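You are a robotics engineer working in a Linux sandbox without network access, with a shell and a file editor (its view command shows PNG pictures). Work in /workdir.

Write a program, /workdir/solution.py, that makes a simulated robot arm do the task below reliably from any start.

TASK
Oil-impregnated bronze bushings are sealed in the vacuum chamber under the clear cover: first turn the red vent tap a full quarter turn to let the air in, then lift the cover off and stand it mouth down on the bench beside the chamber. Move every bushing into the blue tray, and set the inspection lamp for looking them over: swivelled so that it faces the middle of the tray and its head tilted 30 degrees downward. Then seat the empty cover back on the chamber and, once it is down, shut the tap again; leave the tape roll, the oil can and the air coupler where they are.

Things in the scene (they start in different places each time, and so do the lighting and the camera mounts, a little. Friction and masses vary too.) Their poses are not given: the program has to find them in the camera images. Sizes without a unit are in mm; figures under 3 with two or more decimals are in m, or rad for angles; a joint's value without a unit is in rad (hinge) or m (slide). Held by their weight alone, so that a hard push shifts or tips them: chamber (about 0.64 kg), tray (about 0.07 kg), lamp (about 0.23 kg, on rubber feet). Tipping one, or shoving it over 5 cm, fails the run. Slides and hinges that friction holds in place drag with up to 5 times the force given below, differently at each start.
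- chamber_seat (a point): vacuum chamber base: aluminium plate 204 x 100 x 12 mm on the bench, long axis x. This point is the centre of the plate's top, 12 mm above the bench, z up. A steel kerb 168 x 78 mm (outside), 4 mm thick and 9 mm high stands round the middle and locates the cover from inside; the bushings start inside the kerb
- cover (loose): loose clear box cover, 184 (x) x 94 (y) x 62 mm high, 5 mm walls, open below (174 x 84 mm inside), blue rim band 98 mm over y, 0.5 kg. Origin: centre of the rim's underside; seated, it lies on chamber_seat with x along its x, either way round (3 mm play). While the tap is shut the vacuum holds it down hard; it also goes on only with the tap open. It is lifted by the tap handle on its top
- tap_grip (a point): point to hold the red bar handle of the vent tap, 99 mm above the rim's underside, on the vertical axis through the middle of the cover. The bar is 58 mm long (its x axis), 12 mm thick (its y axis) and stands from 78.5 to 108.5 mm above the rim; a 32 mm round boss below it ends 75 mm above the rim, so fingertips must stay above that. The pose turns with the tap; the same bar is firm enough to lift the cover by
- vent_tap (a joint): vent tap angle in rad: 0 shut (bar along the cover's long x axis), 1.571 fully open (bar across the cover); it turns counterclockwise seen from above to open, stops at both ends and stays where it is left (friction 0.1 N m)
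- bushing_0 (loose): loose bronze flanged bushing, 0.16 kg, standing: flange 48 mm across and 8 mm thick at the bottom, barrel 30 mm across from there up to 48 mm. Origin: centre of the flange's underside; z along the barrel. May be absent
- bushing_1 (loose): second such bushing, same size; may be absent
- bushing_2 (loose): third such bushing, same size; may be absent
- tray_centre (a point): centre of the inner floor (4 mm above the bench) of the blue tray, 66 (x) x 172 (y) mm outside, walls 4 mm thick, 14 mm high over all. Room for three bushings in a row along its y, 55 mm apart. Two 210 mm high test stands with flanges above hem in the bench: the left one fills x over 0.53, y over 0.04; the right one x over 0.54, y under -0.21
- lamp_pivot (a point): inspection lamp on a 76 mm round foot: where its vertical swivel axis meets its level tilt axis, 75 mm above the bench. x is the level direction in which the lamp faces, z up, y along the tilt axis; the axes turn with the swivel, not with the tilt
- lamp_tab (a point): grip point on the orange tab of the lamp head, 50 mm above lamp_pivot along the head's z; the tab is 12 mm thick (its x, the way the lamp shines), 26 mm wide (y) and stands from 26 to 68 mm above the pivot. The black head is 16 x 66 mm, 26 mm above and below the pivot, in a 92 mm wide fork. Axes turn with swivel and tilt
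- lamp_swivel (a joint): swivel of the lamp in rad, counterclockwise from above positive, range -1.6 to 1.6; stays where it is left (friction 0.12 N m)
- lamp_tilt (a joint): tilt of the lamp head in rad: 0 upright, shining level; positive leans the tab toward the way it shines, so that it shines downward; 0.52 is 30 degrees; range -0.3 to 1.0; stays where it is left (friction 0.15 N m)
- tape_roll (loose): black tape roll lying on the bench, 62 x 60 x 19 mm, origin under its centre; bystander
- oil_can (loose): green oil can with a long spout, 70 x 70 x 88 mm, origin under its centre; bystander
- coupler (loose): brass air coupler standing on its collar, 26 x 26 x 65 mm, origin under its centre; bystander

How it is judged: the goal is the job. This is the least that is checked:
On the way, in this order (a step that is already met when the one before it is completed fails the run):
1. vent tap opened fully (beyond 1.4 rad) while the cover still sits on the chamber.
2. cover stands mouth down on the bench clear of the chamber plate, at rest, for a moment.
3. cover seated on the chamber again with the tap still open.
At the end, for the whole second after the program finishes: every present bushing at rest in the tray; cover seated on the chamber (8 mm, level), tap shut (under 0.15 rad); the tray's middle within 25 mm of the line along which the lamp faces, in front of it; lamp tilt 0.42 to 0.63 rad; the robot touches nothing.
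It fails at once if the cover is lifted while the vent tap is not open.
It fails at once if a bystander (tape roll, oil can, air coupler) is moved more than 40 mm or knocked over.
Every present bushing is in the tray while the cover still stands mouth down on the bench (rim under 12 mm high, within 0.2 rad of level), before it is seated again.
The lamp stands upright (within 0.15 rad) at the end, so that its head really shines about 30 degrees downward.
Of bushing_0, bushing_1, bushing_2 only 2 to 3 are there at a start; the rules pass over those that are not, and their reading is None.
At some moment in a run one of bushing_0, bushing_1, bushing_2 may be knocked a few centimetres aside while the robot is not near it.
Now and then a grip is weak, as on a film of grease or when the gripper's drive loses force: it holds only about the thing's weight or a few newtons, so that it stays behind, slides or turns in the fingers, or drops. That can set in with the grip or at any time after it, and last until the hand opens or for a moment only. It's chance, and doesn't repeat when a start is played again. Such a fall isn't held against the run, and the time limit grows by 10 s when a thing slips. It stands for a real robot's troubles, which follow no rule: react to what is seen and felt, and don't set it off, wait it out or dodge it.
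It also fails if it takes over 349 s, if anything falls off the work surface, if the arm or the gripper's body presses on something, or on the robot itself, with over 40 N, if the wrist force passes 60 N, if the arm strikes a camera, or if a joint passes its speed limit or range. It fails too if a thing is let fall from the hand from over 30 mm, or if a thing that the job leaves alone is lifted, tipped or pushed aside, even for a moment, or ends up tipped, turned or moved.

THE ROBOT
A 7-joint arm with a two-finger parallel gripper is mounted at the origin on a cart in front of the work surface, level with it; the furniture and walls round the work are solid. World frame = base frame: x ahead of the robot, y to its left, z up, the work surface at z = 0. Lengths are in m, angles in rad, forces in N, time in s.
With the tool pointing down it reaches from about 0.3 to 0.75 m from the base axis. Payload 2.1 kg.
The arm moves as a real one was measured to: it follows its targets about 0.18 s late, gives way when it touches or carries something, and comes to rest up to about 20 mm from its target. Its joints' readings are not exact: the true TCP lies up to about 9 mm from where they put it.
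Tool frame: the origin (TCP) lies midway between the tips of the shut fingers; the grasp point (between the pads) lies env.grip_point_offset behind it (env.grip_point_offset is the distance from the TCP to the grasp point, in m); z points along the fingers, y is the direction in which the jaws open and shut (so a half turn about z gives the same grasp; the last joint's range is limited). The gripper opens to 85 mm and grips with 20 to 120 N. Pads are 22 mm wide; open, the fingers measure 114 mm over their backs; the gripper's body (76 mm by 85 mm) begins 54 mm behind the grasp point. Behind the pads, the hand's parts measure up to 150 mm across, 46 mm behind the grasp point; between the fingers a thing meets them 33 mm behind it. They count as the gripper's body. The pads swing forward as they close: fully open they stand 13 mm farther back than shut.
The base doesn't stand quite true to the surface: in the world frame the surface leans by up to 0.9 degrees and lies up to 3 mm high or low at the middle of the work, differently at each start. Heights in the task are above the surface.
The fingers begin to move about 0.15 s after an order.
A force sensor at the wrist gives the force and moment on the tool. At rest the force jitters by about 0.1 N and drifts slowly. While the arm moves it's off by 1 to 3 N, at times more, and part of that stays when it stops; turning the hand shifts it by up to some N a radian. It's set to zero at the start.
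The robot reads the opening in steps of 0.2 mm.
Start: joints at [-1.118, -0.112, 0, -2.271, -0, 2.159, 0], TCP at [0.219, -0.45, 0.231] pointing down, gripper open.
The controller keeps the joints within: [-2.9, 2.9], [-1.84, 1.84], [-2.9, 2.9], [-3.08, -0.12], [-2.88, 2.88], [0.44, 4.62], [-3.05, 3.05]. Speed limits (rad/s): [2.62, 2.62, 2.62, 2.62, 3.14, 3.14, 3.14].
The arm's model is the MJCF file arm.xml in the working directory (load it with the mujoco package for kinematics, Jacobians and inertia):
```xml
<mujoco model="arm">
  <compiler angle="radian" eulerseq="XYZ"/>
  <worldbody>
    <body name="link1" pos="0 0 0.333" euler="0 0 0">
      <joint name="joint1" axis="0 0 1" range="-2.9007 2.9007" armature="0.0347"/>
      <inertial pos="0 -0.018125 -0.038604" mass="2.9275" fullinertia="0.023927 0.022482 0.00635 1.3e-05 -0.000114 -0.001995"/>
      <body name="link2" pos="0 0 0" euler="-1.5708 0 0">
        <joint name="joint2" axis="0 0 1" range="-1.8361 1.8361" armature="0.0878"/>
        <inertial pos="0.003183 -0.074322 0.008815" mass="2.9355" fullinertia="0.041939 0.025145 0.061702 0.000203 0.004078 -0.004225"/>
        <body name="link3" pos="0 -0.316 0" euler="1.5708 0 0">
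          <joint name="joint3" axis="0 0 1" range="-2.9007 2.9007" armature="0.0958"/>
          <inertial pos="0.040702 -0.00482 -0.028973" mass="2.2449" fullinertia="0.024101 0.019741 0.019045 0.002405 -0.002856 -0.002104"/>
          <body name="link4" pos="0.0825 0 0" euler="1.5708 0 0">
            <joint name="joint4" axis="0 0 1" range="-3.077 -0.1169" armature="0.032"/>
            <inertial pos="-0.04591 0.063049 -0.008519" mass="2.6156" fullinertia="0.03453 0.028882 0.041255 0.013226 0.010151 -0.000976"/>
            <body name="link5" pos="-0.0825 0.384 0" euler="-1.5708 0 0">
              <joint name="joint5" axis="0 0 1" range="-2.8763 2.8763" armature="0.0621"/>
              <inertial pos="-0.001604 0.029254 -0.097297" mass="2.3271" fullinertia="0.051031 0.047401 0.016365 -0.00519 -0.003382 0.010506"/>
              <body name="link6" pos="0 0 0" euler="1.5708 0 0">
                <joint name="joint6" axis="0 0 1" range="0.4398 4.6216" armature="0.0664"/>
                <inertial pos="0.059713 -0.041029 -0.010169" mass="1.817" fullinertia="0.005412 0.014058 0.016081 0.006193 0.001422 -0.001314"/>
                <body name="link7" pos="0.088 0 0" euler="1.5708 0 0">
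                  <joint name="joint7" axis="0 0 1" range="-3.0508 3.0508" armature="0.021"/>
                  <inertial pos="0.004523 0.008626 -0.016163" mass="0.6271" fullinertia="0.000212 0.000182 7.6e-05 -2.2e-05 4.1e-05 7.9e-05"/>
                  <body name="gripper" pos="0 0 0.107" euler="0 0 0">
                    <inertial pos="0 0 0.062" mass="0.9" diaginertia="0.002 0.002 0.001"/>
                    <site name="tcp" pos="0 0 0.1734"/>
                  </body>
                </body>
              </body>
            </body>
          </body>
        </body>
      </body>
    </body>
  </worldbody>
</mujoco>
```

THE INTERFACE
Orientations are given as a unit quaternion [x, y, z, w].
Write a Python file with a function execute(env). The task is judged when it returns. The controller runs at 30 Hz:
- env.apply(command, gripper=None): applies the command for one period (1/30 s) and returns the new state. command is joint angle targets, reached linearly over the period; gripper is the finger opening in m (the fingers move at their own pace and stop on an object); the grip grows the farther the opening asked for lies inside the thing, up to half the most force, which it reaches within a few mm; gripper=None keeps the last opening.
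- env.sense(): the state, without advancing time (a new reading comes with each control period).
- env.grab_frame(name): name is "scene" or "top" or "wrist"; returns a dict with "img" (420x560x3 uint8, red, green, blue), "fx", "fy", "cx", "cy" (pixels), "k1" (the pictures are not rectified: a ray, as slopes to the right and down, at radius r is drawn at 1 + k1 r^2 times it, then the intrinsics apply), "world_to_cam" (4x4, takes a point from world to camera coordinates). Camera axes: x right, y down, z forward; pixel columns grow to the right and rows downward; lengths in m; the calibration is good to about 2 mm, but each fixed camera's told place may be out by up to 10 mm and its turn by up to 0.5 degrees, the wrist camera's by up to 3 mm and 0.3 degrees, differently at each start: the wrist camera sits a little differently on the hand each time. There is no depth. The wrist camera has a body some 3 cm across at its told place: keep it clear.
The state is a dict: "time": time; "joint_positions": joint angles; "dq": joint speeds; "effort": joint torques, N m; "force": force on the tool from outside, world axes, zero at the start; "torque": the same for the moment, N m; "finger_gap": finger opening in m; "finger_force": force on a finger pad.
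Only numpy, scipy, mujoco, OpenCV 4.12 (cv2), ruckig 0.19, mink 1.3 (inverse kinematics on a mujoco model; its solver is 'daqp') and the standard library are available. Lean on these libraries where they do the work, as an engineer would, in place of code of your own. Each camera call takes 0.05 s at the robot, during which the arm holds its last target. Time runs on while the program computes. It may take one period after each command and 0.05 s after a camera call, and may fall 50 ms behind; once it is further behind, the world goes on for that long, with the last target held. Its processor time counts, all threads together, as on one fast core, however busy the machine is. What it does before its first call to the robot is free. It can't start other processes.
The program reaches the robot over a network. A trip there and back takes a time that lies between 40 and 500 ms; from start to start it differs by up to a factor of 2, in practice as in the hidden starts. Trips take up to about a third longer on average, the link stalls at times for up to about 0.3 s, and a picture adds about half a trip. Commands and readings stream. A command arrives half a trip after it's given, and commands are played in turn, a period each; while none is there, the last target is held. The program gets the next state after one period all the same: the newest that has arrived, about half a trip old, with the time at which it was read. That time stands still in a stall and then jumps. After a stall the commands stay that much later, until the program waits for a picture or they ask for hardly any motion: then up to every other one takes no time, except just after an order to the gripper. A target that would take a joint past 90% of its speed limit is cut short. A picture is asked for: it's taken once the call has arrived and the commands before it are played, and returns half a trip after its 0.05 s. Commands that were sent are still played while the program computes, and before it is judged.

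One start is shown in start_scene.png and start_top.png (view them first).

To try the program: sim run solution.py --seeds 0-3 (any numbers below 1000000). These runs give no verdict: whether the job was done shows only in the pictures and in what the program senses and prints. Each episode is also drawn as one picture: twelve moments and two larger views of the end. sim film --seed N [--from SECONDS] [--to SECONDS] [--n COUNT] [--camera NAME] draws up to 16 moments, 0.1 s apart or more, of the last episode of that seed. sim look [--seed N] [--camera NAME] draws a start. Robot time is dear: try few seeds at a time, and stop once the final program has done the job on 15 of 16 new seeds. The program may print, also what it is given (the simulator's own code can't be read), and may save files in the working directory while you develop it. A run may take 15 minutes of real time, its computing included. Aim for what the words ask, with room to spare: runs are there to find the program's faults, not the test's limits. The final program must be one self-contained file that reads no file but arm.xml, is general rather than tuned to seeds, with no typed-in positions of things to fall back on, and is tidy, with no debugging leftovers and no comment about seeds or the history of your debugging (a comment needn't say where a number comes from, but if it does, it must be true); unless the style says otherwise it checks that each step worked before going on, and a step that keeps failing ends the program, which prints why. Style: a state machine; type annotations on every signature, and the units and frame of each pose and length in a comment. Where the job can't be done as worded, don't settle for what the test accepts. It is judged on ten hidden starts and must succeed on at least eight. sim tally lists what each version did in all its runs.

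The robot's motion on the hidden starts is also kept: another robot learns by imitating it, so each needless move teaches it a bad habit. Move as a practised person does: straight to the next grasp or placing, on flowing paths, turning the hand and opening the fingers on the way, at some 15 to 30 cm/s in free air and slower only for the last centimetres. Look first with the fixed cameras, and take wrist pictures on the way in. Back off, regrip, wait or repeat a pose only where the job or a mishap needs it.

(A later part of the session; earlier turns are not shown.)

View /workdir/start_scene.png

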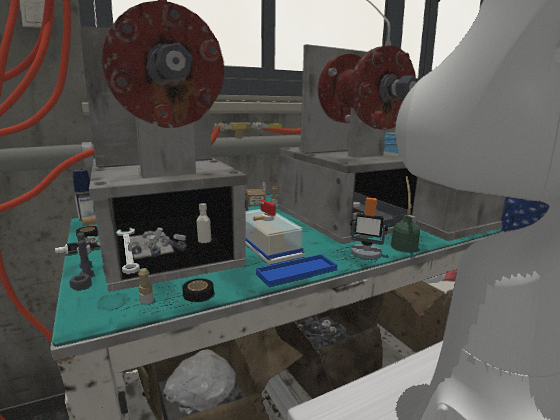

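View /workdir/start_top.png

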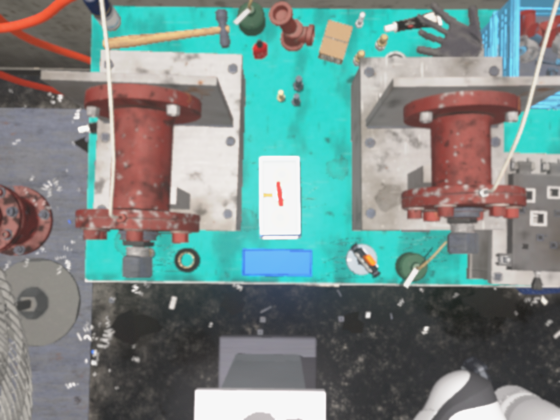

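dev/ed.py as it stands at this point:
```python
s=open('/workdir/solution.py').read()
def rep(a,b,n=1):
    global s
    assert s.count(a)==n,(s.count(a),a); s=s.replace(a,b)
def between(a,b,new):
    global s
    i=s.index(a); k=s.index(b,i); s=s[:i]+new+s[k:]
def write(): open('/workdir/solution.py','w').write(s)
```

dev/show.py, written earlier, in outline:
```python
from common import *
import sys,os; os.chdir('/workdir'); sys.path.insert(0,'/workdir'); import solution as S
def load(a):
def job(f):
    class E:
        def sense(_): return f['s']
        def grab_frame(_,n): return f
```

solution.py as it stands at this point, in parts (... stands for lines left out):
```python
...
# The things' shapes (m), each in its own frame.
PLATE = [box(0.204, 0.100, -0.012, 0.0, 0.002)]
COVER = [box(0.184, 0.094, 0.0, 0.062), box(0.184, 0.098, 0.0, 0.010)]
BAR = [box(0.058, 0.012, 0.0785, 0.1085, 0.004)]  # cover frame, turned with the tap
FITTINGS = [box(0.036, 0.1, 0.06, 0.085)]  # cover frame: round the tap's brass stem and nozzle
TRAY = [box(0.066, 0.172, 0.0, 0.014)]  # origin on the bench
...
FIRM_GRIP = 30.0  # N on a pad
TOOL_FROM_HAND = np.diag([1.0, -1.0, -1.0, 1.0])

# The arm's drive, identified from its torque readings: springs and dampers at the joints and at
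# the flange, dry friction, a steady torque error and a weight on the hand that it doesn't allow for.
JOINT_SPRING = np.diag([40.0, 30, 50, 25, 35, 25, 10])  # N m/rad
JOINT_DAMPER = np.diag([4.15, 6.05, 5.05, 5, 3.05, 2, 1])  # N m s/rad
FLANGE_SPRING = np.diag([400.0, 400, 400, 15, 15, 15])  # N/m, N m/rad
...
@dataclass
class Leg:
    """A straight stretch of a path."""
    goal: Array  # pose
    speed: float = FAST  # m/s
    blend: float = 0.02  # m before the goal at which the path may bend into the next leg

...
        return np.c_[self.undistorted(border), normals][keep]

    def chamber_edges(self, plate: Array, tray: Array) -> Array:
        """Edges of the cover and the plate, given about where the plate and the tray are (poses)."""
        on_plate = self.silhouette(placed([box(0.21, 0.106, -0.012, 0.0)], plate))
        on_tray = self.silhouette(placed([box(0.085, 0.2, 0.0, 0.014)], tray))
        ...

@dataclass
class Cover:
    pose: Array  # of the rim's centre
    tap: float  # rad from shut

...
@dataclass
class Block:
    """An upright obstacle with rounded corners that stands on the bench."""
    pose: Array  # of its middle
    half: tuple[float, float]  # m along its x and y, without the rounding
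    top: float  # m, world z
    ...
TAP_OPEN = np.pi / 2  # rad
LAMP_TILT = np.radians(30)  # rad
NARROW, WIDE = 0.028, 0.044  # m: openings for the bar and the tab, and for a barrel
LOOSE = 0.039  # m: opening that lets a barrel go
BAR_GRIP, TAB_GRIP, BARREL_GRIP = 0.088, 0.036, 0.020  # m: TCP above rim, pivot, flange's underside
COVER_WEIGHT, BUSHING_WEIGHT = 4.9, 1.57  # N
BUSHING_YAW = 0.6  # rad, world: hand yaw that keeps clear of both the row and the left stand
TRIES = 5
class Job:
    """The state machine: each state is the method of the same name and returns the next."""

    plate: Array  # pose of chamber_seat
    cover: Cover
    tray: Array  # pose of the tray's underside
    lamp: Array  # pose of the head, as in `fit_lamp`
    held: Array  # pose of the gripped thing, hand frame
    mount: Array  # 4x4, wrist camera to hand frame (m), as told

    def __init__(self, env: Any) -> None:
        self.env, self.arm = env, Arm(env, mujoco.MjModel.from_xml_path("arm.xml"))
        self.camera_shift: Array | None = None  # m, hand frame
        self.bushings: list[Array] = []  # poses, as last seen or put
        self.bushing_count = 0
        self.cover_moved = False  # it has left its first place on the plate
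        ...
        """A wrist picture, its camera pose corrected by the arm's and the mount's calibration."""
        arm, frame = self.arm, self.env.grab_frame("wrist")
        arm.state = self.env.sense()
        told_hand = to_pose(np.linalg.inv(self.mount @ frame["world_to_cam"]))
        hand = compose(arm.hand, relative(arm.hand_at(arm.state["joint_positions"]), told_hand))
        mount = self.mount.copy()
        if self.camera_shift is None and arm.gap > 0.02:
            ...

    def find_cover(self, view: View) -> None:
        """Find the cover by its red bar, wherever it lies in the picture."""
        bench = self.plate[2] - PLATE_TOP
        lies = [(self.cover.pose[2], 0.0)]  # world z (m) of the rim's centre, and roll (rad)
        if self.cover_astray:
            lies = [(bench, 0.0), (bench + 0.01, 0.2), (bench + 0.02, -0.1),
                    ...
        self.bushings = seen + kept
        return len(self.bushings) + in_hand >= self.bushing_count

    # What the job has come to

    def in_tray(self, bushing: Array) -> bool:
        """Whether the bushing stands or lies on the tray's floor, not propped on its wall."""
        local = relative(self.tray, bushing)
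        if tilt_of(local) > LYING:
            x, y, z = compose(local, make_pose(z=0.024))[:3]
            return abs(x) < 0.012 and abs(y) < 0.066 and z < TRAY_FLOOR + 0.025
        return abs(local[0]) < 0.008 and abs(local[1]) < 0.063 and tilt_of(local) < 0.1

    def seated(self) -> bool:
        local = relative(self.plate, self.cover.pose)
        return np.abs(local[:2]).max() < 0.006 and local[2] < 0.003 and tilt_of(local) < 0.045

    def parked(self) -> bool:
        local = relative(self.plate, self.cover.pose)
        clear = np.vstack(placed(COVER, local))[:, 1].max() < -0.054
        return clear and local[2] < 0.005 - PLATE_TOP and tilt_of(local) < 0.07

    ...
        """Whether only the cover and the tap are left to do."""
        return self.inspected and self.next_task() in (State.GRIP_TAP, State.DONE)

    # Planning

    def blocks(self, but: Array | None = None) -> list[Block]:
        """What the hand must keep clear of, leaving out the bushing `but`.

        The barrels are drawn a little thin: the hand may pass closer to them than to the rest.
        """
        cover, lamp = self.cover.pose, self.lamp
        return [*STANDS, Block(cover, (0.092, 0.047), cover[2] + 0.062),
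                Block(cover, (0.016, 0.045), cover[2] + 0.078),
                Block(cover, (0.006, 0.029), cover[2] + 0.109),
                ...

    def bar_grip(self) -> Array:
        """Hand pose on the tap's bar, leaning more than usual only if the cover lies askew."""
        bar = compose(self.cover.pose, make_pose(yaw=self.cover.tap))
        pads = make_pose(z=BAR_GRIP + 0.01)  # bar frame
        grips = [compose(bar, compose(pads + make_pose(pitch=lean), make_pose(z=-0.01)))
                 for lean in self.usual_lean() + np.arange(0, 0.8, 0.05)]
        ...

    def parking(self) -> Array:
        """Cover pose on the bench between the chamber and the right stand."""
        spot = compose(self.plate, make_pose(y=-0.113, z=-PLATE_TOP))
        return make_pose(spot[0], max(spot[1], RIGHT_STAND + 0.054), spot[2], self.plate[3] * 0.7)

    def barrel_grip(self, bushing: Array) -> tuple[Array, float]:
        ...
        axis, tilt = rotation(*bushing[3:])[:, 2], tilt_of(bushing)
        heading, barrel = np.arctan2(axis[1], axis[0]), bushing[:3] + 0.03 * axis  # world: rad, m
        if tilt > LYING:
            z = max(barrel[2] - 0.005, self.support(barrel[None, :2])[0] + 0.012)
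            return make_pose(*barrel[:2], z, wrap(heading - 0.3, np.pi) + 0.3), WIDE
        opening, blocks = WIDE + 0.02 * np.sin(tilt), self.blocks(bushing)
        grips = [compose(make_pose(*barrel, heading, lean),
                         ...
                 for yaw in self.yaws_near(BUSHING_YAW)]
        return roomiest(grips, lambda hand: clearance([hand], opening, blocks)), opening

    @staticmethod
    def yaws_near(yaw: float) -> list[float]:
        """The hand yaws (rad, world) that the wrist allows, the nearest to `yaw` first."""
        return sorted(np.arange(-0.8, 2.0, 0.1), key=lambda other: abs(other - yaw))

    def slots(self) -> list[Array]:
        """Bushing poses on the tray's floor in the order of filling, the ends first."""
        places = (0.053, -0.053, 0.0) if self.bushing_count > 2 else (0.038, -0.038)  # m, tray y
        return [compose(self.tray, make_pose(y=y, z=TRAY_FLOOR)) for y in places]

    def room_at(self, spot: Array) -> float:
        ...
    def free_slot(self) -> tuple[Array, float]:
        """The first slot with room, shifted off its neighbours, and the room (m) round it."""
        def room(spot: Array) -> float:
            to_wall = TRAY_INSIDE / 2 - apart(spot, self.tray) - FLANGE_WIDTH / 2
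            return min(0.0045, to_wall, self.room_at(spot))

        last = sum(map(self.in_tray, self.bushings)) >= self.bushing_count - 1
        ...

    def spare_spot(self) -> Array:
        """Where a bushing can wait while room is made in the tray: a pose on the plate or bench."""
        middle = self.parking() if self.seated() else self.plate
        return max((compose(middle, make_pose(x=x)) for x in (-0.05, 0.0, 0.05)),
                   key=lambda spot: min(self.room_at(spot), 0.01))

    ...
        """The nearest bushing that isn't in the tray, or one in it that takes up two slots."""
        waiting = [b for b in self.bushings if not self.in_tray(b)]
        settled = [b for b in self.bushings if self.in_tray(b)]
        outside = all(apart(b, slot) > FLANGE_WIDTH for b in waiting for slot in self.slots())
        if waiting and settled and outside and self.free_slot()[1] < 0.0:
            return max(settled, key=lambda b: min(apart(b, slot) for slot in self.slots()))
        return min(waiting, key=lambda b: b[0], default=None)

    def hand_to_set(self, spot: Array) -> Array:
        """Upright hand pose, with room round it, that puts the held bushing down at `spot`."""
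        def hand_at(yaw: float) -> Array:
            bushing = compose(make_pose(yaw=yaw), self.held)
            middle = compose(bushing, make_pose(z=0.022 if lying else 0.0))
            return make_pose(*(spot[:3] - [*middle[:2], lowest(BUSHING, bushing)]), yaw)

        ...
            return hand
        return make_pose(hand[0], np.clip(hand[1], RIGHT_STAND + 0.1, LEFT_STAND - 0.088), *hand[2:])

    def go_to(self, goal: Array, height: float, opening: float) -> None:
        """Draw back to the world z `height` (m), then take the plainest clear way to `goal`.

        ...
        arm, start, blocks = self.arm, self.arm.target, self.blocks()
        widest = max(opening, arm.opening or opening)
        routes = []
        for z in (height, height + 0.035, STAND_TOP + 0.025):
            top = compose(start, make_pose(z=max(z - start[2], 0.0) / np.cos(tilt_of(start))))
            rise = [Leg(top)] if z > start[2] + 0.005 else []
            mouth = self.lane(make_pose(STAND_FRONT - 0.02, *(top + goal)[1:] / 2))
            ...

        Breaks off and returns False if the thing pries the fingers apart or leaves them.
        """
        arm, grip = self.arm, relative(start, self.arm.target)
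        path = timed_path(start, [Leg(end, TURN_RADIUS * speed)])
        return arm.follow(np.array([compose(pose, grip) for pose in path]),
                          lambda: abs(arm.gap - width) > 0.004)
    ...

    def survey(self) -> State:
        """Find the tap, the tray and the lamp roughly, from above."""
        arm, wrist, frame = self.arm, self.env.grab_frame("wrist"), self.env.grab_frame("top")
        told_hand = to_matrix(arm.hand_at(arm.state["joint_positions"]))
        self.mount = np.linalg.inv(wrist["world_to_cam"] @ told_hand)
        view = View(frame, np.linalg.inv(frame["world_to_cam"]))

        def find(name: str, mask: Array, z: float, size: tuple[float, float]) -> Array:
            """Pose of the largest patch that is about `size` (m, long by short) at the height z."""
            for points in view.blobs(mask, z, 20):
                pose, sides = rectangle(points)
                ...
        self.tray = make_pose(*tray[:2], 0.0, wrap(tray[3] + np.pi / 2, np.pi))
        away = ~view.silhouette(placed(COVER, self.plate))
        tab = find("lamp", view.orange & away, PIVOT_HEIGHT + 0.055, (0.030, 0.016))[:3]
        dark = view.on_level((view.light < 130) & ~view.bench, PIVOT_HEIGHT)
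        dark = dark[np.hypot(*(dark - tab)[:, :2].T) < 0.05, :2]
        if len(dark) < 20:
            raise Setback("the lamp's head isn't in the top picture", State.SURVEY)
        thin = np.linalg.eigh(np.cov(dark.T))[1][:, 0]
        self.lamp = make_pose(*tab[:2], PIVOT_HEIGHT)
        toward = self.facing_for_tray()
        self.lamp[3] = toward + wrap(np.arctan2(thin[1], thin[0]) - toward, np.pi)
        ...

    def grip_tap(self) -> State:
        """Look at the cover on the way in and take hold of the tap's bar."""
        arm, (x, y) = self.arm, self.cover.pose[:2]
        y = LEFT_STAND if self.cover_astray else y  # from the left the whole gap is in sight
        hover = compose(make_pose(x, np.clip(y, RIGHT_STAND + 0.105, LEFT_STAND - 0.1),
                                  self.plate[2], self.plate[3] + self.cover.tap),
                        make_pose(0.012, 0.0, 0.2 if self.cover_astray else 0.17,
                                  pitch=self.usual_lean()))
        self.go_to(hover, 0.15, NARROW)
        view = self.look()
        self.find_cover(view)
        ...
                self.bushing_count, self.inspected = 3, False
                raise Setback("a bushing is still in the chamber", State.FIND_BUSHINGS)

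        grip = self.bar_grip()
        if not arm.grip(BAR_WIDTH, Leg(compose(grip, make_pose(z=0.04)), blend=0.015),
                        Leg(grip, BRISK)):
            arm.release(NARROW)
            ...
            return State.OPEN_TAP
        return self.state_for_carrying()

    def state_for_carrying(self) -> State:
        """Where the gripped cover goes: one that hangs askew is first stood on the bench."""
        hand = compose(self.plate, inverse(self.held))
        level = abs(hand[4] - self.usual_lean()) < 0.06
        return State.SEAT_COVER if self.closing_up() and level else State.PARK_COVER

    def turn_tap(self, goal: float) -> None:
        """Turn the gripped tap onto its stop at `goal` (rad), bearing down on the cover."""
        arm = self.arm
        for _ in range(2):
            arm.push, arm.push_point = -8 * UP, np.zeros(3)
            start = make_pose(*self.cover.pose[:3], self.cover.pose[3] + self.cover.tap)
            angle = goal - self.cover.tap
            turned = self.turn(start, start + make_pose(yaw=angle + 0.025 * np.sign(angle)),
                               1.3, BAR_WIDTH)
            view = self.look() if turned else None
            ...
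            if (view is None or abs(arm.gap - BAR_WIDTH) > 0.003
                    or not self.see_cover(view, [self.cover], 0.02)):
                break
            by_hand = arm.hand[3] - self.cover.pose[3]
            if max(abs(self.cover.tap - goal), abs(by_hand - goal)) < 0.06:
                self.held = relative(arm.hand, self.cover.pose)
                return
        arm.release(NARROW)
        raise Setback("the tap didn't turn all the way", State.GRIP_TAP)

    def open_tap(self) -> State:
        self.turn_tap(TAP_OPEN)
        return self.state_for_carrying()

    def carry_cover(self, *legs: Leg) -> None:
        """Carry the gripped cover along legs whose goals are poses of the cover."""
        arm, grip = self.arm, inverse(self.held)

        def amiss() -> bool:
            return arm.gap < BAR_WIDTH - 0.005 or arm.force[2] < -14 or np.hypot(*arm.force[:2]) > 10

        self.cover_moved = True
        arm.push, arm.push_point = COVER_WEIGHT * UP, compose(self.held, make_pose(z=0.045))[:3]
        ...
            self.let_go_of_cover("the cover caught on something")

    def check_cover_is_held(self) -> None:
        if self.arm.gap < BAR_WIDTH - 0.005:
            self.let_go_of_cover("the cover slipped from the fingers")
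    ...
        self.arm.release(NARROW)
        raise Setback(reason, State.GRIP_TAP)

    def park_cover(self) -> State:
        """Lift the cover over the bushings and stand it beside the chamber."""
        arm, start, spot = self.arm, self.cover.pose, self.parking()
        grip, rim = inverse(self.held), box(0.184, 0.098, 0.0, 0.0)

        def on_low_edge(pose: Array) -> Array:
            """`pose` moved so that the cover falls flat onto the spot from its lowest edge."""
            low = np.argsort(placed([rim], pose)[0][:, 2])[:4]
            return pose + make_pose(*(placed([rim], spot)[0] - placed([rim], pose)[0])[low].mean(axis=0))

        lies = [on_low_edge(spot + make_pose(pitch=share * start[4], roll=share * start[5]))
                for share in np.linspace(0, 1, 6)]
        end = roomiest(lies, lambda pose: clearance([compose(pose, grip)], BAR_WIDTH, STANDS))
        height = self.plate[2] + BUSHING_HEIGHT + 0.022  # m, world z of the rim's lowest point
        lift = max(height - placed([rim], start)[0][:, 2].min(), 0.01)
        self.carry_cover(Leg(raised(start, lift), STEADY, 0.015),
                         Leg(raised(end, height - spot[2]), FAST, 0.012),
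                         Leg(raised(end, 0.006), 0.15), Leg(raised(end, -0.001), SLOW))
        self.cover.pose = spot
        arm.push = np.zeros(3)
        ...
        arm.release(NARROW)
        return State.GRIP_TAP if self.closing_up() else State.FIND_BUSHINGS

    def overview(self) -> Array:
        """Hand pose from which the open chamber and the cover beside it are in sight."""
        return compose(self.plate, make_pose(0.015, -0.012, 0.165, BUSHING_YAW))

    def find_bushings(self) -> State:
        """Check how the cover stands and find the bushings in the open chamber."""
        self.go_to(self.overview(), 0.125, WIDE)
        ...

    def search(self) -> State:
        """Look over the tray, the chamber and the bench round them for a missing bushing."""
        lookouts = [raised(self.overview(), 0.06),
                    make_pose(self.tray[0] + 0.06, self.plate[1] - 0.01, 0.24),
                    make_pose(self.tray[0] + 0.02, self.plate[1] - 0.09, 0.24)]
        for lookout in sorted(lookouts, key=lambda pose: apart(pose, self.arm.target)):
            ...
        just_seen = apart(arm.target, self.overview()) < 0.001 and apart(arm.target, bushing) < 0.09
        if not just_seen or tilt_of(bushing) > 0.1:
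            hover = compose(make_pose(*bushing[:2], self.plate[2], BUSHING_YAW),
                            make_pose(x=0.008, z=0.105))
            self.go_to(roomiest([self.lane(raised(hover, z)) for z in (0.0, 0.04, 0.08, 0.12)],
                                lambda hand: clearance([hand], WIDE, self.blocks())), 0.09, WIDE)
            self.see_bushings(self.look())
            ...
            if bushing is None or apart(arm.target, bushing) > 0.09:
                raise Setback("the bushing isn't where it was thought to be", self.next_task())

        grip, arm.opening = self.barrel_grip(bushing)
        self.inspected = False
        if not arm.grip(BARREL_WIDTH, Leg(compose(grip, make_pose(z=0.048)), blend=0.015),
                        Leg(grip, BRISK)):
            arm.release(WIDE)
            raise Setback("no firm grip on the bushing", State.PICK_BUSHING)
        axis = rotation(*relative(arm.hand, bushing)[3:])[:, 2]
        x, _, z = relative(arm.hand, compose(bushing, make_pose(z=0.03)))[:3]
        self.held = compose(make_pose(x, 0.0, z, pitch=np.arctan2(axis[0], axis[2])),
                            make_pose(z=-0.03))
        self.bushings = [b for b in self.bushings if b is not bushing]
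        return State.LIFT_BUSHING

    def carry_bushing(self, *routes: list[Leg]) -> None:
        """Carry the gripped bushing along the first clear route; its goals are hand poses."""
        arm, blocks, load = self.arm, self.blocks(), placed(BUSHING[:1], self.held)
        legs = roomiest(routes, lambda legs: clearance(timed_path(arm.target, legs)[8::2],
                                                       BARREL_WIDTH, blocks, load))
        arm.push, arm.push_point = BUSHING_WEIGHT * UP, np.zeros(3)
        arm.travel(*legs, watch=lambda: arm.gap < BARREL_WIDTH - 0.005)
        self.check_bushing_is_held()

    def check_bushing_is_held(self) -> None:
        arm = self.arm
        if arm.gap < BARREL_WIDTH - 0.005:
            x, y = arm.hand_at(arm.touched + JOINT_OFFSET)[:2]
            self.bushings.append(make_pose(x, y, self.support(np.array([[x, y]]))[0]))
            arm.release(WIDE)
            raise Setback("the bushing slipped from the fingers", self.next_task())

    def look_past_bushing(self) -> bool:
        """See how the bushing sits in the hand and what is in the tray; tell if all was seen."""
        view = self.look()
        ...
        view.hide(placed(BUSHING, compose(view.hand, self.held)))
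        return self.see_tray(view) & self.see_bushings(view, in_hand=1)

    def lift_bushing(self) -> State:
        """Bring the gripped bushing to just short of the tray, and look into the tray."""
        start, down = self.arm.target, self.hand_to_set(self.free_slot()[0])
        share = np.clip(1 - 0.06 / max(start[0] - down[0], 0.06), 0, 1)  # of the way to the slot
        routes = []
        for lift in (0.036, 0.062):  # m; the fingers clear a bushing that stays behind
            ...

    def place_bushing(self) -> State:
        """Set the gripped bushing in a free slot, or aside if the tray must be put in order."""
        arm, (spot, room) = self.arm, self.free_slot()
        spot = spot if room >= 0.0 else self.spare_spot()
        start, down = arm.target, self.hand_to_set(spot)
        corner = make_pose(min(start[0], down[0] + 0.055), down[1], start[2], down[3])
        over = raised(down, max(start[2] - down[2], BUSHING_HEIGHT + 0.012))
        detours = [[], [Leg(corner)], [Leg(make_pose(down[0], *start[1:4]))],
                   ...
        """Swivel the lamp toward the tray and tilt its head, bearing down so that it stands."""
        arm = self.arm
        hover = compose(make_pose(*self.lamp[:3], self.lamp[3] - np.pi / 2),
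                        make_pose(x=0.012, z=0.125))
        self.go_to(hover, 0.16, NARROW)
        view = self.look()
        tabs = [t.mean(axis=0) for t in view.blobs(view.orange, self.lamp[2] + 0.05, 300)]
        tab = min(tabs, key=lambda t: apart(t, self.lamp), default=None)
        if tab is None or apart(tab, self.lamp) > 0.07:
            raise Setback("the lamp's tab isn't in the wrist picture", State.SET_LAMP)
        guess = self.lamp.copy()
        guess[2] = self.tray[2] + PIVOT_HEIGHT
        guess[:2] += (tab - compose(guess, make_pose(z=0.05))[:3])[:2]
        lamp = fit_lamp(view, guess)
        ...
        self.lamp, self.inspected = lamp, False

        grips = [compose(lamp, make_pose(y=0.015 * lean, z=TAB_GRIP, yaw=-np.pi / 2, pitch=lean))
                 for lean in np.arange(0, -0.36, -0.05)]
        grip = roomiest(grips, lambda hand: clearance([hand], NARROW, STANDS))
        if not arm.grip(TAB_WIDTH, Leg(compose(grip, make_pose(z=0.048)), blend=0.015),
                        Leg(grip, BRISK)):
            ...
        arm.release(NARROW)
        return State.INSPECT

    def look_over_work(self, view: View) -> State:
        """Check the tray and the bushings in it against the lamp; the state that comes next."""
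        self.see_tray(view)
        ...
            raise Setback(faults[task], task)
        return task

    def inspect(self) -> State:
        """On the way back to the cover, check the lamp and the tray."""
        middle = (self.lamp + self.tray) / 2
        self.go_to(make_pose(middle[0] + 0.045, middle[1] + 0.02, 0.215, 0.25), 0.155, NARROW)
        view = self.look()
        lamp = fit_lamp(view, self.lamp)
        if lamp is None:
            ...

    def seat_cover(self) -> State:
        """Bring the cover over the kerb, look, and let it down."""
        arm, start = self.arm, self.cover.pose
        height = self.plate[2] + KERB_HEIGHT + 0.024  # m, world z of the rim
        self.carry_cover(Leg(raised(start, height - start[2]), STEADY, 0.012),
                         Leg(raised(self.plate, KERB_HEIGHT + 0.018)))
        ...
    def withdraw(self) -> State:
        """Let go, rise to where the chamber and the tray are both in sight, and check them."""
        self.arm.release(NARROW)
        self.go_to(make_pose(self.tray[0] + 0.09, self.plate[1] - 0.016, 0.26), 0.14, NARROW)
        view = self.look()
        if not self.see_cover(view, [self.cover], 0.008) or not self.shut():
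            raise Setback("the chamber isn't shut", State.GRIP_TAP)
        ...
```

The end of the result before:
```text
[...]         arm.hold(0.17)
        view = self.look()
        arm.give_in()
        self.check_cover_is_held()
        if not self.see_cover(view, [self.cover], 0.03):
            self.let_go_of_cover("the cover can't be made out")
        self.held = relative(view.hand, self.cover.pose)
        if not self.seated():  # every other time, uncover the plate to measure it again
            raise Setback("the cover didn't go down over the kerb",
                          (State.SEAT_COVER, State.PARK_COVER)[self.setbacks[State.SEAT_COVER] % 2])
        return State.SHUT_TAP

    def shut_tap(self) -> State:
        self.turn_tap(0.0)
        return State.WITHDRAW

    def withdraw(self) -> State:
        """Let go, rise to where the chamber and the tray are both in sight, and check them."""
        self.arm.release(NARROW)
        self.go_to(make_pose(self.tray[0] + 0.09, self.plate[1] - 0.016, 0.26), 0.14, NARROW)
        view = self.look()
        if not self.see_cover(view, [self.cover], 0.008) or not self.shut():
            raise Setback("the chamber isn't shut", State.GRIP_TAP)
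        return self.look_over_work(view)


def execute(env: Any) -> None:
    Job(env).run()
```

```bash
cd /workdir/dev; cp ../solution.py sol_v4.py; cat > edit17.py <<'E'
from ed import *
import ed
def cut(a,b):
    i=ed.s.index(a); k=ed.s.index(b,i); t=ed.s[i:k]; ed.s=ed.s[:i]+ed.s[k:]; return t
# regroup helpers
ov=cut('    def overview(','    def find_bushings(')
rep('    def lane(',ov+'    def lane(')
sfc=cut('    def state_for_carrying(','    def turn_tap(')
rep('    # Planning\n',sfc+'    # Planning\n')
h=cut('    def turn_tap(','    def open_tap(')+cut('    def carry_cover(','    def park_cover(')+cut('    def carry_bushing(','    def look_past_bushing(')
rep('    # States\n',h+'    # States\n')
rep('    def go_to(','    # Moving and handling\n\n    def go_to(')
l=cut('    def look_past_bushing(','    def lift_bushing(')+cut('    def look_over_work(','    def inspect(')
rep('    # What the job has come to\n',l+'    # What the job has come to\n')

rep('''        if waiting and settled and outside and self.free_slot()[1] < 0.0:
''','''        if waiting and outside and 0 < len(settled) < self.bushing_count and self.free_slot()[1] < 0:
''')
rep('''        outside = all(apart(b, slot) > FLANGE_WIDTH for b in waiting for slot in self.slots())
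        if waiting and outside and 0 < len(settled) < self.bushing_count and self.free_slot()[1] < 0:
''','''        outside = all(apart(b, slot) > FLANGE_WIDTH for b in waiting for slot in self.slots())
        blocked = 0 < len(settled) < self.bushing_count and self.free_slot()[1] < 0.0
        if waiting and outside and blocked:
''')
rep('''# The arm's drive, identified from its torque readings: springs and dampers at the joints and at
# the flange, dry friction, a steady torque error and a weight on the hand that it doesn't allow for.
''','''# The arm's drive, identified from its torque readings: springs and dampers at the joints and at
# the flange, dry friction, a steady torque error and an uncompensated weight on the hand.
''')
rep('''"""Edges of the cover and the plate, given about where the plate and the tray are (poses)."""''','''"""Edges of the cover and the plate, given rough world poses of the plate and the tray."""''')
between('''    def lane(''','''    # Moving and handling''','''    @staticmethod
    def lane(hand: Array) -> Array:
        """The world hand pose moved, if it is near the stands, toward the middle of their gap."""
        if hand[0] < STAND_FRONT - 0.04:
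            return hand
        y = np.clip(hand[1], RIGHT_STAND + 0.1, LEFT_STAND - 0.088)  # m, world
        return make_pose(hand[0], y, *hand[2:])

''')
rep('''            return arm.gap < BAR_WIDTH - 0.005 or arm.force[2] < -14 or np.hypot(*arm.force[:2]) > 10
''','''            caught = arm.force[2] < -14 or np.hypot(*arm.force[:2]) > 10  # N, world
            return caught or arm.gap < BAR_WIDTH - EMPTY
''')
rep("BAR_WIDTH - 0.005","BAR_WIDTH - EMPTY"); rep("BARREL_WIDTH - 0.005","BARREL_WIDTH - EMPTY",2)
rep('''LOOSE = 0.039  # m: opening that lets a barrel go
''','''LOOSE = 0.039  # m: opening that lets a barrel go
EMPTY = 0.005  # m: fingers that close this far past a thing's width have lost it
''')
rep("TRIES = 5\n","TRIES = 5  # setbacks in one state that end the job\n")
rep('''            low = np.argsort(placed([rim], pose)[0][:, 2])[:4]
            return pose + make_pose(*(placed([rim], spot)[0] - placed([rim], pose)[0])[low].mean(axis=0))
''','''            askew, flat = placed(RIM, pose)[0], placed(RIM, spot)[0]  # m, world
            return pose + make_pose(*(flat - askew)[np.argsort(askew[:, 2])[:4]].mean(axis=0))
''')
rep('''        arm, start, spot = self.arm, self.cover.pose, self.parking()
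        grip, rim = inverse(self.held), box(0.184, 0.098, 0.0, 0.0)
''','''        arm, start, spot = self.arm, self.cover.pose, self.parking()  # cover poses, world
        grip = inverse(self.held)  # hand pose, cover frame
''')
rep("lift = max(height - placed([rim], start)[0][:, 2].min(), 0.01)","lift = max(height - lowest(RIM, start), 0.01)  # m")
rep("Leg(raised(end, 0.006), 0.15)","Leg(raised(end, 0.006), BRISK)")
rep('''BAR = [box(''','''RIM = [box(0.184, 0.098, 0.0, 0.0)]  # cover frame
BAR = [box(''')
# units and frames
rep('''        told_hand = to_pose(np.linalg.inv(self.mount @ frame["world_to_cam"]))
''','''        # Hand poses (world) at the picture's moment: by the joints' readings, and the true one.
        told_hand = to_pose(np.linalg.inv(self.mount @ frame["world_to_cam"]))
''')
rep('''        local = relative(self.tray, bushing)
''','''        local = relative(self.tray, bushing)  # pose, tray frame
''')
rep("x, y, z = compose(local, make_pose(z=0.024))[:3]","x, y, z = compose(local, make_pose(z=0.024))[:3]  # m, tray frame: its middle")
rep("        local = relative(self.plate, self.cover.pose)\n","        local = relative(self.plate, self.cover.pose)  # pose, plate frame\n",2)
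rep("np.vstack(placed(COVER, local))[:, 1].max() < -0.054","placed(RIM, local)[0][:, 1].max() < -0.054  # m, plate y")
rep("        bench = self.plate[2] - PLATE_TOP\n","        bench = self.plate[2] - PLATE_TOP  # m, world z\n")
rep("        hand = compose(self.plate, inverse(self.held))\n","        hand = compose(self.plate, inverse(self.held))  # world pose that would seat it\n")
rep("        cover, lamp = self.cover.pose, self.lamp\n","        cover, lamp = self.cover.pose, self.lamp  # world poses; the blocks' sizes are in m\n")
rep("        bar = compose(self.cover.pose, make_pose(yaw=self.cover.tap))\n","        bar = compose(self.cover.pose, make_pose(yaw=self.cover.tap))  # pose, world\n")
rep("make_pose(z=BAR_GRIP + 0.01)  # bar frame","make_pose(z=BAR_GRIP + 0.01)  # pose, bar frame")
rep("make_pose(y=-0.113, z=-PLATE_TOP))\n","make_pose(y=-0.113, z=-PLATE_TOP))  # m, plate frame\n")
rep("self.support(barrel[None, :2])[0] + 0.012)\n","self.support(barrel[None, :2])[0] + 0.012)  # m, world\n")
rep("- FLANGE_WIDTH / 2\n","- FLANGE_WIDTH / 2  # m\n")
rep("middle = self.parking() if self.seated() else self.plate\n","middle = self.parking() if self.seated() else self.plate  # pose, world\n")
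rep("            bushing = compose(make_pose(yaw=yaw), self.held)\n","            bushing = compose(make_pose(yaw=yaw), self.held)  # pose, world axes at the TCP\n")
rep("for z in (height, height + 0.035, STAND_TOP + 0.025):\n","for z in (height, height + 0.035, STAND_TOP + 0.025):  # m, world\n")
rep("        arm, grip = self.arm, relative(start, self.arm.target)\n","        arm, grip = self.arm, relative(start, self.arm.target)  # hand pose, the thing's frame\n")
rep("        arm, grip = self.arm, inverse(self.held)\n","        arm, grip = self.arm, inverse(self.held)  # hand pose, cover frame\n")
rep('''            start = make_pose(*self.cover.pose[:3], self.cover.pose[3] + self.cover.tap)
            angle = goal - self.cover.tap
''','''            start = make_pose(*self.cover.pose[:3], self.cover.pose[3] + self.cover.tap)  # world
            angle = goal - self.cover.tap  # rad
''')
rep("            by_hand = arm.hand[3] - self.cover.pose[3]\n","            by_hand = arm.hand[3] - self.cover.pose[3]  # rad: the tap's angle, by the joints\n")
rep("            x, y = arm.hand_at(arm.touched + JOINT_OFFSET)[:2]\n","            x, y = arm.hand_at(arm.touched + JOINT_OFFSET)[:2]  # m, world: where it left the pads\n")
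rep('''"""Pose of the largest patch that is about `size` (m, long by short) at the height z."""''','''"""World pose of the largest patch of about `size` (m, long by short) at `z` (m)."""''')
rep("        dark = view.on_level((view.light < 130) & ~view.bench, PIVOT_HEIGHT)\n","        dark = view.on_level((view.light < 130) & ~view.bench, PIVOT_HEIGHT)  # m, world\n")
rep("        thin = np.linalg.eigh(np.cov(dark.T))[1][:, 0]\n","        thin = np.linalg.eigh(np.cov(dark.T))[1][:, 0]  # world direction across the head\n")
between('''        arm, (x, y) = self.arm, self.cover.pose[:2]''','''        self.go_to(hover, 0.15, NARROW)''','''        arm, (x, y) = self.arm, self.cover.pose[:2]  # m, world
        y = LEFT_STAND if self.cover_astray else y  # from the left the whole gap is in sight
        below = make_pose(x, np.clip(y, RIGHT_STAND + 0.105, LEFT_STAND - 0.1), self.plate[2],
                          self.plate[3] + self.cover.tap)  # pose, world
        hover = compose(below, make_pose(0.012, 0.0, 0.2 if self.cover_astray else 0.17,
                                         pitch=self.usual_lean()))  # hand pose, world
''')
rep("        grip = self.bar_grip()\n","        grip = self.bar_grip()  # hand pose, world\n")
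rep("        lookouts = [raised(self.overview(), 0.06),\n","        lookouts = [raised(self.overview(), 0.06),  # hand poses, world\n")
rep('''                            make_pose(x=0.008, z=0.105))
''','''                            make_pose(x=0.008, z=0.105))  # hand pose, world
''')
rep("        grip, arm.opening = self.barrel_grip(bushing)\n","        grip, arm.opening = self.barrel_grip(bushing)  # hand pose, world; m\n")
rep("        axis = rotation(*relative(arm.hand, bushing)[3:])[:, 2]\n        x, _, z = relative(arm.hand, compose(bushing, make_pose(z=0.03)))[:3]\n","        axis = rotation(*relative(arm.hand, bushing)[3:])[:, 2]  # hand frame\n        x, _, z = relative(arm.hand, compose(bushing, make_pose(z=0.03)))[:3]  # m, hand frame\n")
rep("self.hand_to_set(self.free_slot()[0])\n","self.hand_to_set(self.free_slot()[0])  # hand poses, world\n")
rep("        start, down = arm.target, self.hand_to_set(spot)\n","        start, down = arm.target, self.hand_to_set(spot)  # hand poses, world, as are all below\n")
rep("        arm, (spot, room) = self.arm, self.free_slot()\n","        arm, (spot, room) = self.arm, self.free_slot()  # bushing pose, world; m\n")
rep('''                        make_pose(x=0.012, z=0.125))
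''','''                        make_pose(x=0.012, z=0.125))  # hand pose, world
''')
rep("        tab = min(tabs, key=lambda t: apart(t, self.lamp), default=None)\n","        tab = min(tabs, key=lambda t: apart(t, self.lamp), default=None)  # m, world\n")
rep("        guess = self.lamp.copy()\n","        guess = self.lamp.copy()  # pose of the head, world, as are `lamp` and `goal`\n")
rep("                 for lean in np.arange(0, -0.36, -0.05)]\n","                 for lean in np.arange(0, -0.36, -0.05)]  # hand poses, world\n")
rep("        middle = (self.lamp + self.tray) / 2\n","        middle = (self.lamp + self.tray)[:2] / 2  # m, world\n")
rep("        arm, start = self.arm, self.cover.pose\n","        arm, start = self.arm, self.cover.pose  # cover pose, world\n")
rep('''        self.go_to(make_pose(self.tray[0] + 0.09, self.plate[1] - 0.016, 0.26), 0.14, NARROW)
''','''        lookout = make_pose(self.tray[0] + 0.09, self.plate[1] - 0.016, 0.26)  # hand pose, world
        self.go_to(lookout, 0.14, NARROW)
''')
rep('''        self.go_to(make_pose(middle[0] + 0.045, middle[1] + 0.02, 0.215, 0.25), 0.155, NARROW)
''','''        lookout = make_pose(middle[0] + 0.045, middle[1] + 0.02, 0.215, 0.25)  # hand pose, world
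        self.go_to(lookout, 0.155, NARROW)
''')
rep('''    plate: Array  # pose of chamber_seat
    cover: Cover
    tray: Array  # pose of the tray's underside
    lamp: Array  # pose of the head, as in `fit_lamp`
''','''    plate: Array  # pose of chamber_seat, world
    cover: Cover
    tray: Array  # pose of the tray's underside, world
    lamp: Array  # pose of the head, world, as in `fit_lamp`
''')
rep("# poses, as last seen or put","# poses, world, as last seen or put")
rep("    pose: Array  # of the rim's centre","    pose: Array  # of the rim's centre, world")
rep("    pose: Array  # of its middle","    pose: Array  # of its middle, world")
rep("    goal: Array  # pose\n","    goal: Array  # pose, world\n")
rep('''        arm, wrist, frame = self.arm,''','''        # The wrist frame is taken for its camera pose alone, which with the arm at rest gives the mount.
        arm, wrist, frame = self.arm,'''.replace("The wrist frame is taken for its camera pose alone, which with the arm at rest gives the mount.","With the arm at rest, a wrist frame's camera pose gives the mount as told."))
rep("            return min(0.0045, to_wall","            return min(0.0045, to_wall")
write()
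E
python edit17.py; cd ..; awk 'length>100{print FILENAME":"FNR": "length}' solution.py; cat > dev/w12.py <<'E'
from show import *
import ast,collections,re
src=open('/workdir/solution.py').read(); T=ast.parse(src)
for n in ast.walk(T):
    if isinstance(n,ast.FunctionDef):
        a=n.args
        if n.returns is None or any(x.annotation is None and x.arg!='self' for x in a.args+a.kwonlyargs+([a.vararg] if a.vararg else [])): print('untyped',n.name)
words=collections.Counter(re.findall(r'\w+',src))
names=[n.name for n in ast.walk(T) if isinstance(n,(ast.FunctionDef,ast.ClassDef))]+[t.id for n in T.body if isinstance(n,ast.Assign) for x in n.targets for t in ast.walk(x) if isinstance(t,ast.Name)]+[a.asname or a.name for n in T.body if isinstance(n,(ast.Import,ast.ImportFrom)) for a in n.names]
print('used once',[n for n in names if words[n]<2])
L=load('2944619'); rng=np.random.default_rng(1); res=collections.Counter()
for k in range(300):
    j=job(L['pics'][4]); n=j.bushing_count=int(rng.choice([2,3,3,3])); m=rng.integers(1,n)
    while True:
        ys=np.sort(rng.uniform(-.058,.058,m))
        if m<2 or np.diff(ys).min()>.048: break
    j.bushings=[S.compose(j.tray,S.make_pose(rng.uniform(-.005,.005),y,.004)) for y in ys]+[S.compose(j.plate,S.make_pose(x)) for x in(.05,0)[:n-m]]
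    moves=0
    while (b:=j.next_bushing()) is not None and moves<10:
        j.bushings=[x for x in j.bushings if x is not b]; s,r=j.free_slot(); j.bushings.append((s if r>=0 else j.spare_spot())+S.make_pose(*rng.normal(0,.0007,2))); moves+=1
    res[moves-(n-m)]+=1
print('extra moves',sorted(res.items()))
E
cd dev; python w12.py
```

```text
used once ['execute', 'survey', 'grip_tap', 'open_tap', 'park_cover', 'find_bushings', 'search', 'pick_bushing', 'lift_bushing', 'place_bushing', 'set_lamp', 'inspect', 'seat_cover', 'shut_tap', 'withdraw', 'annotations']
extra moves [(np.int64(0), 150), (np.int64(1), 110), (np.int64(2), 40)]
```

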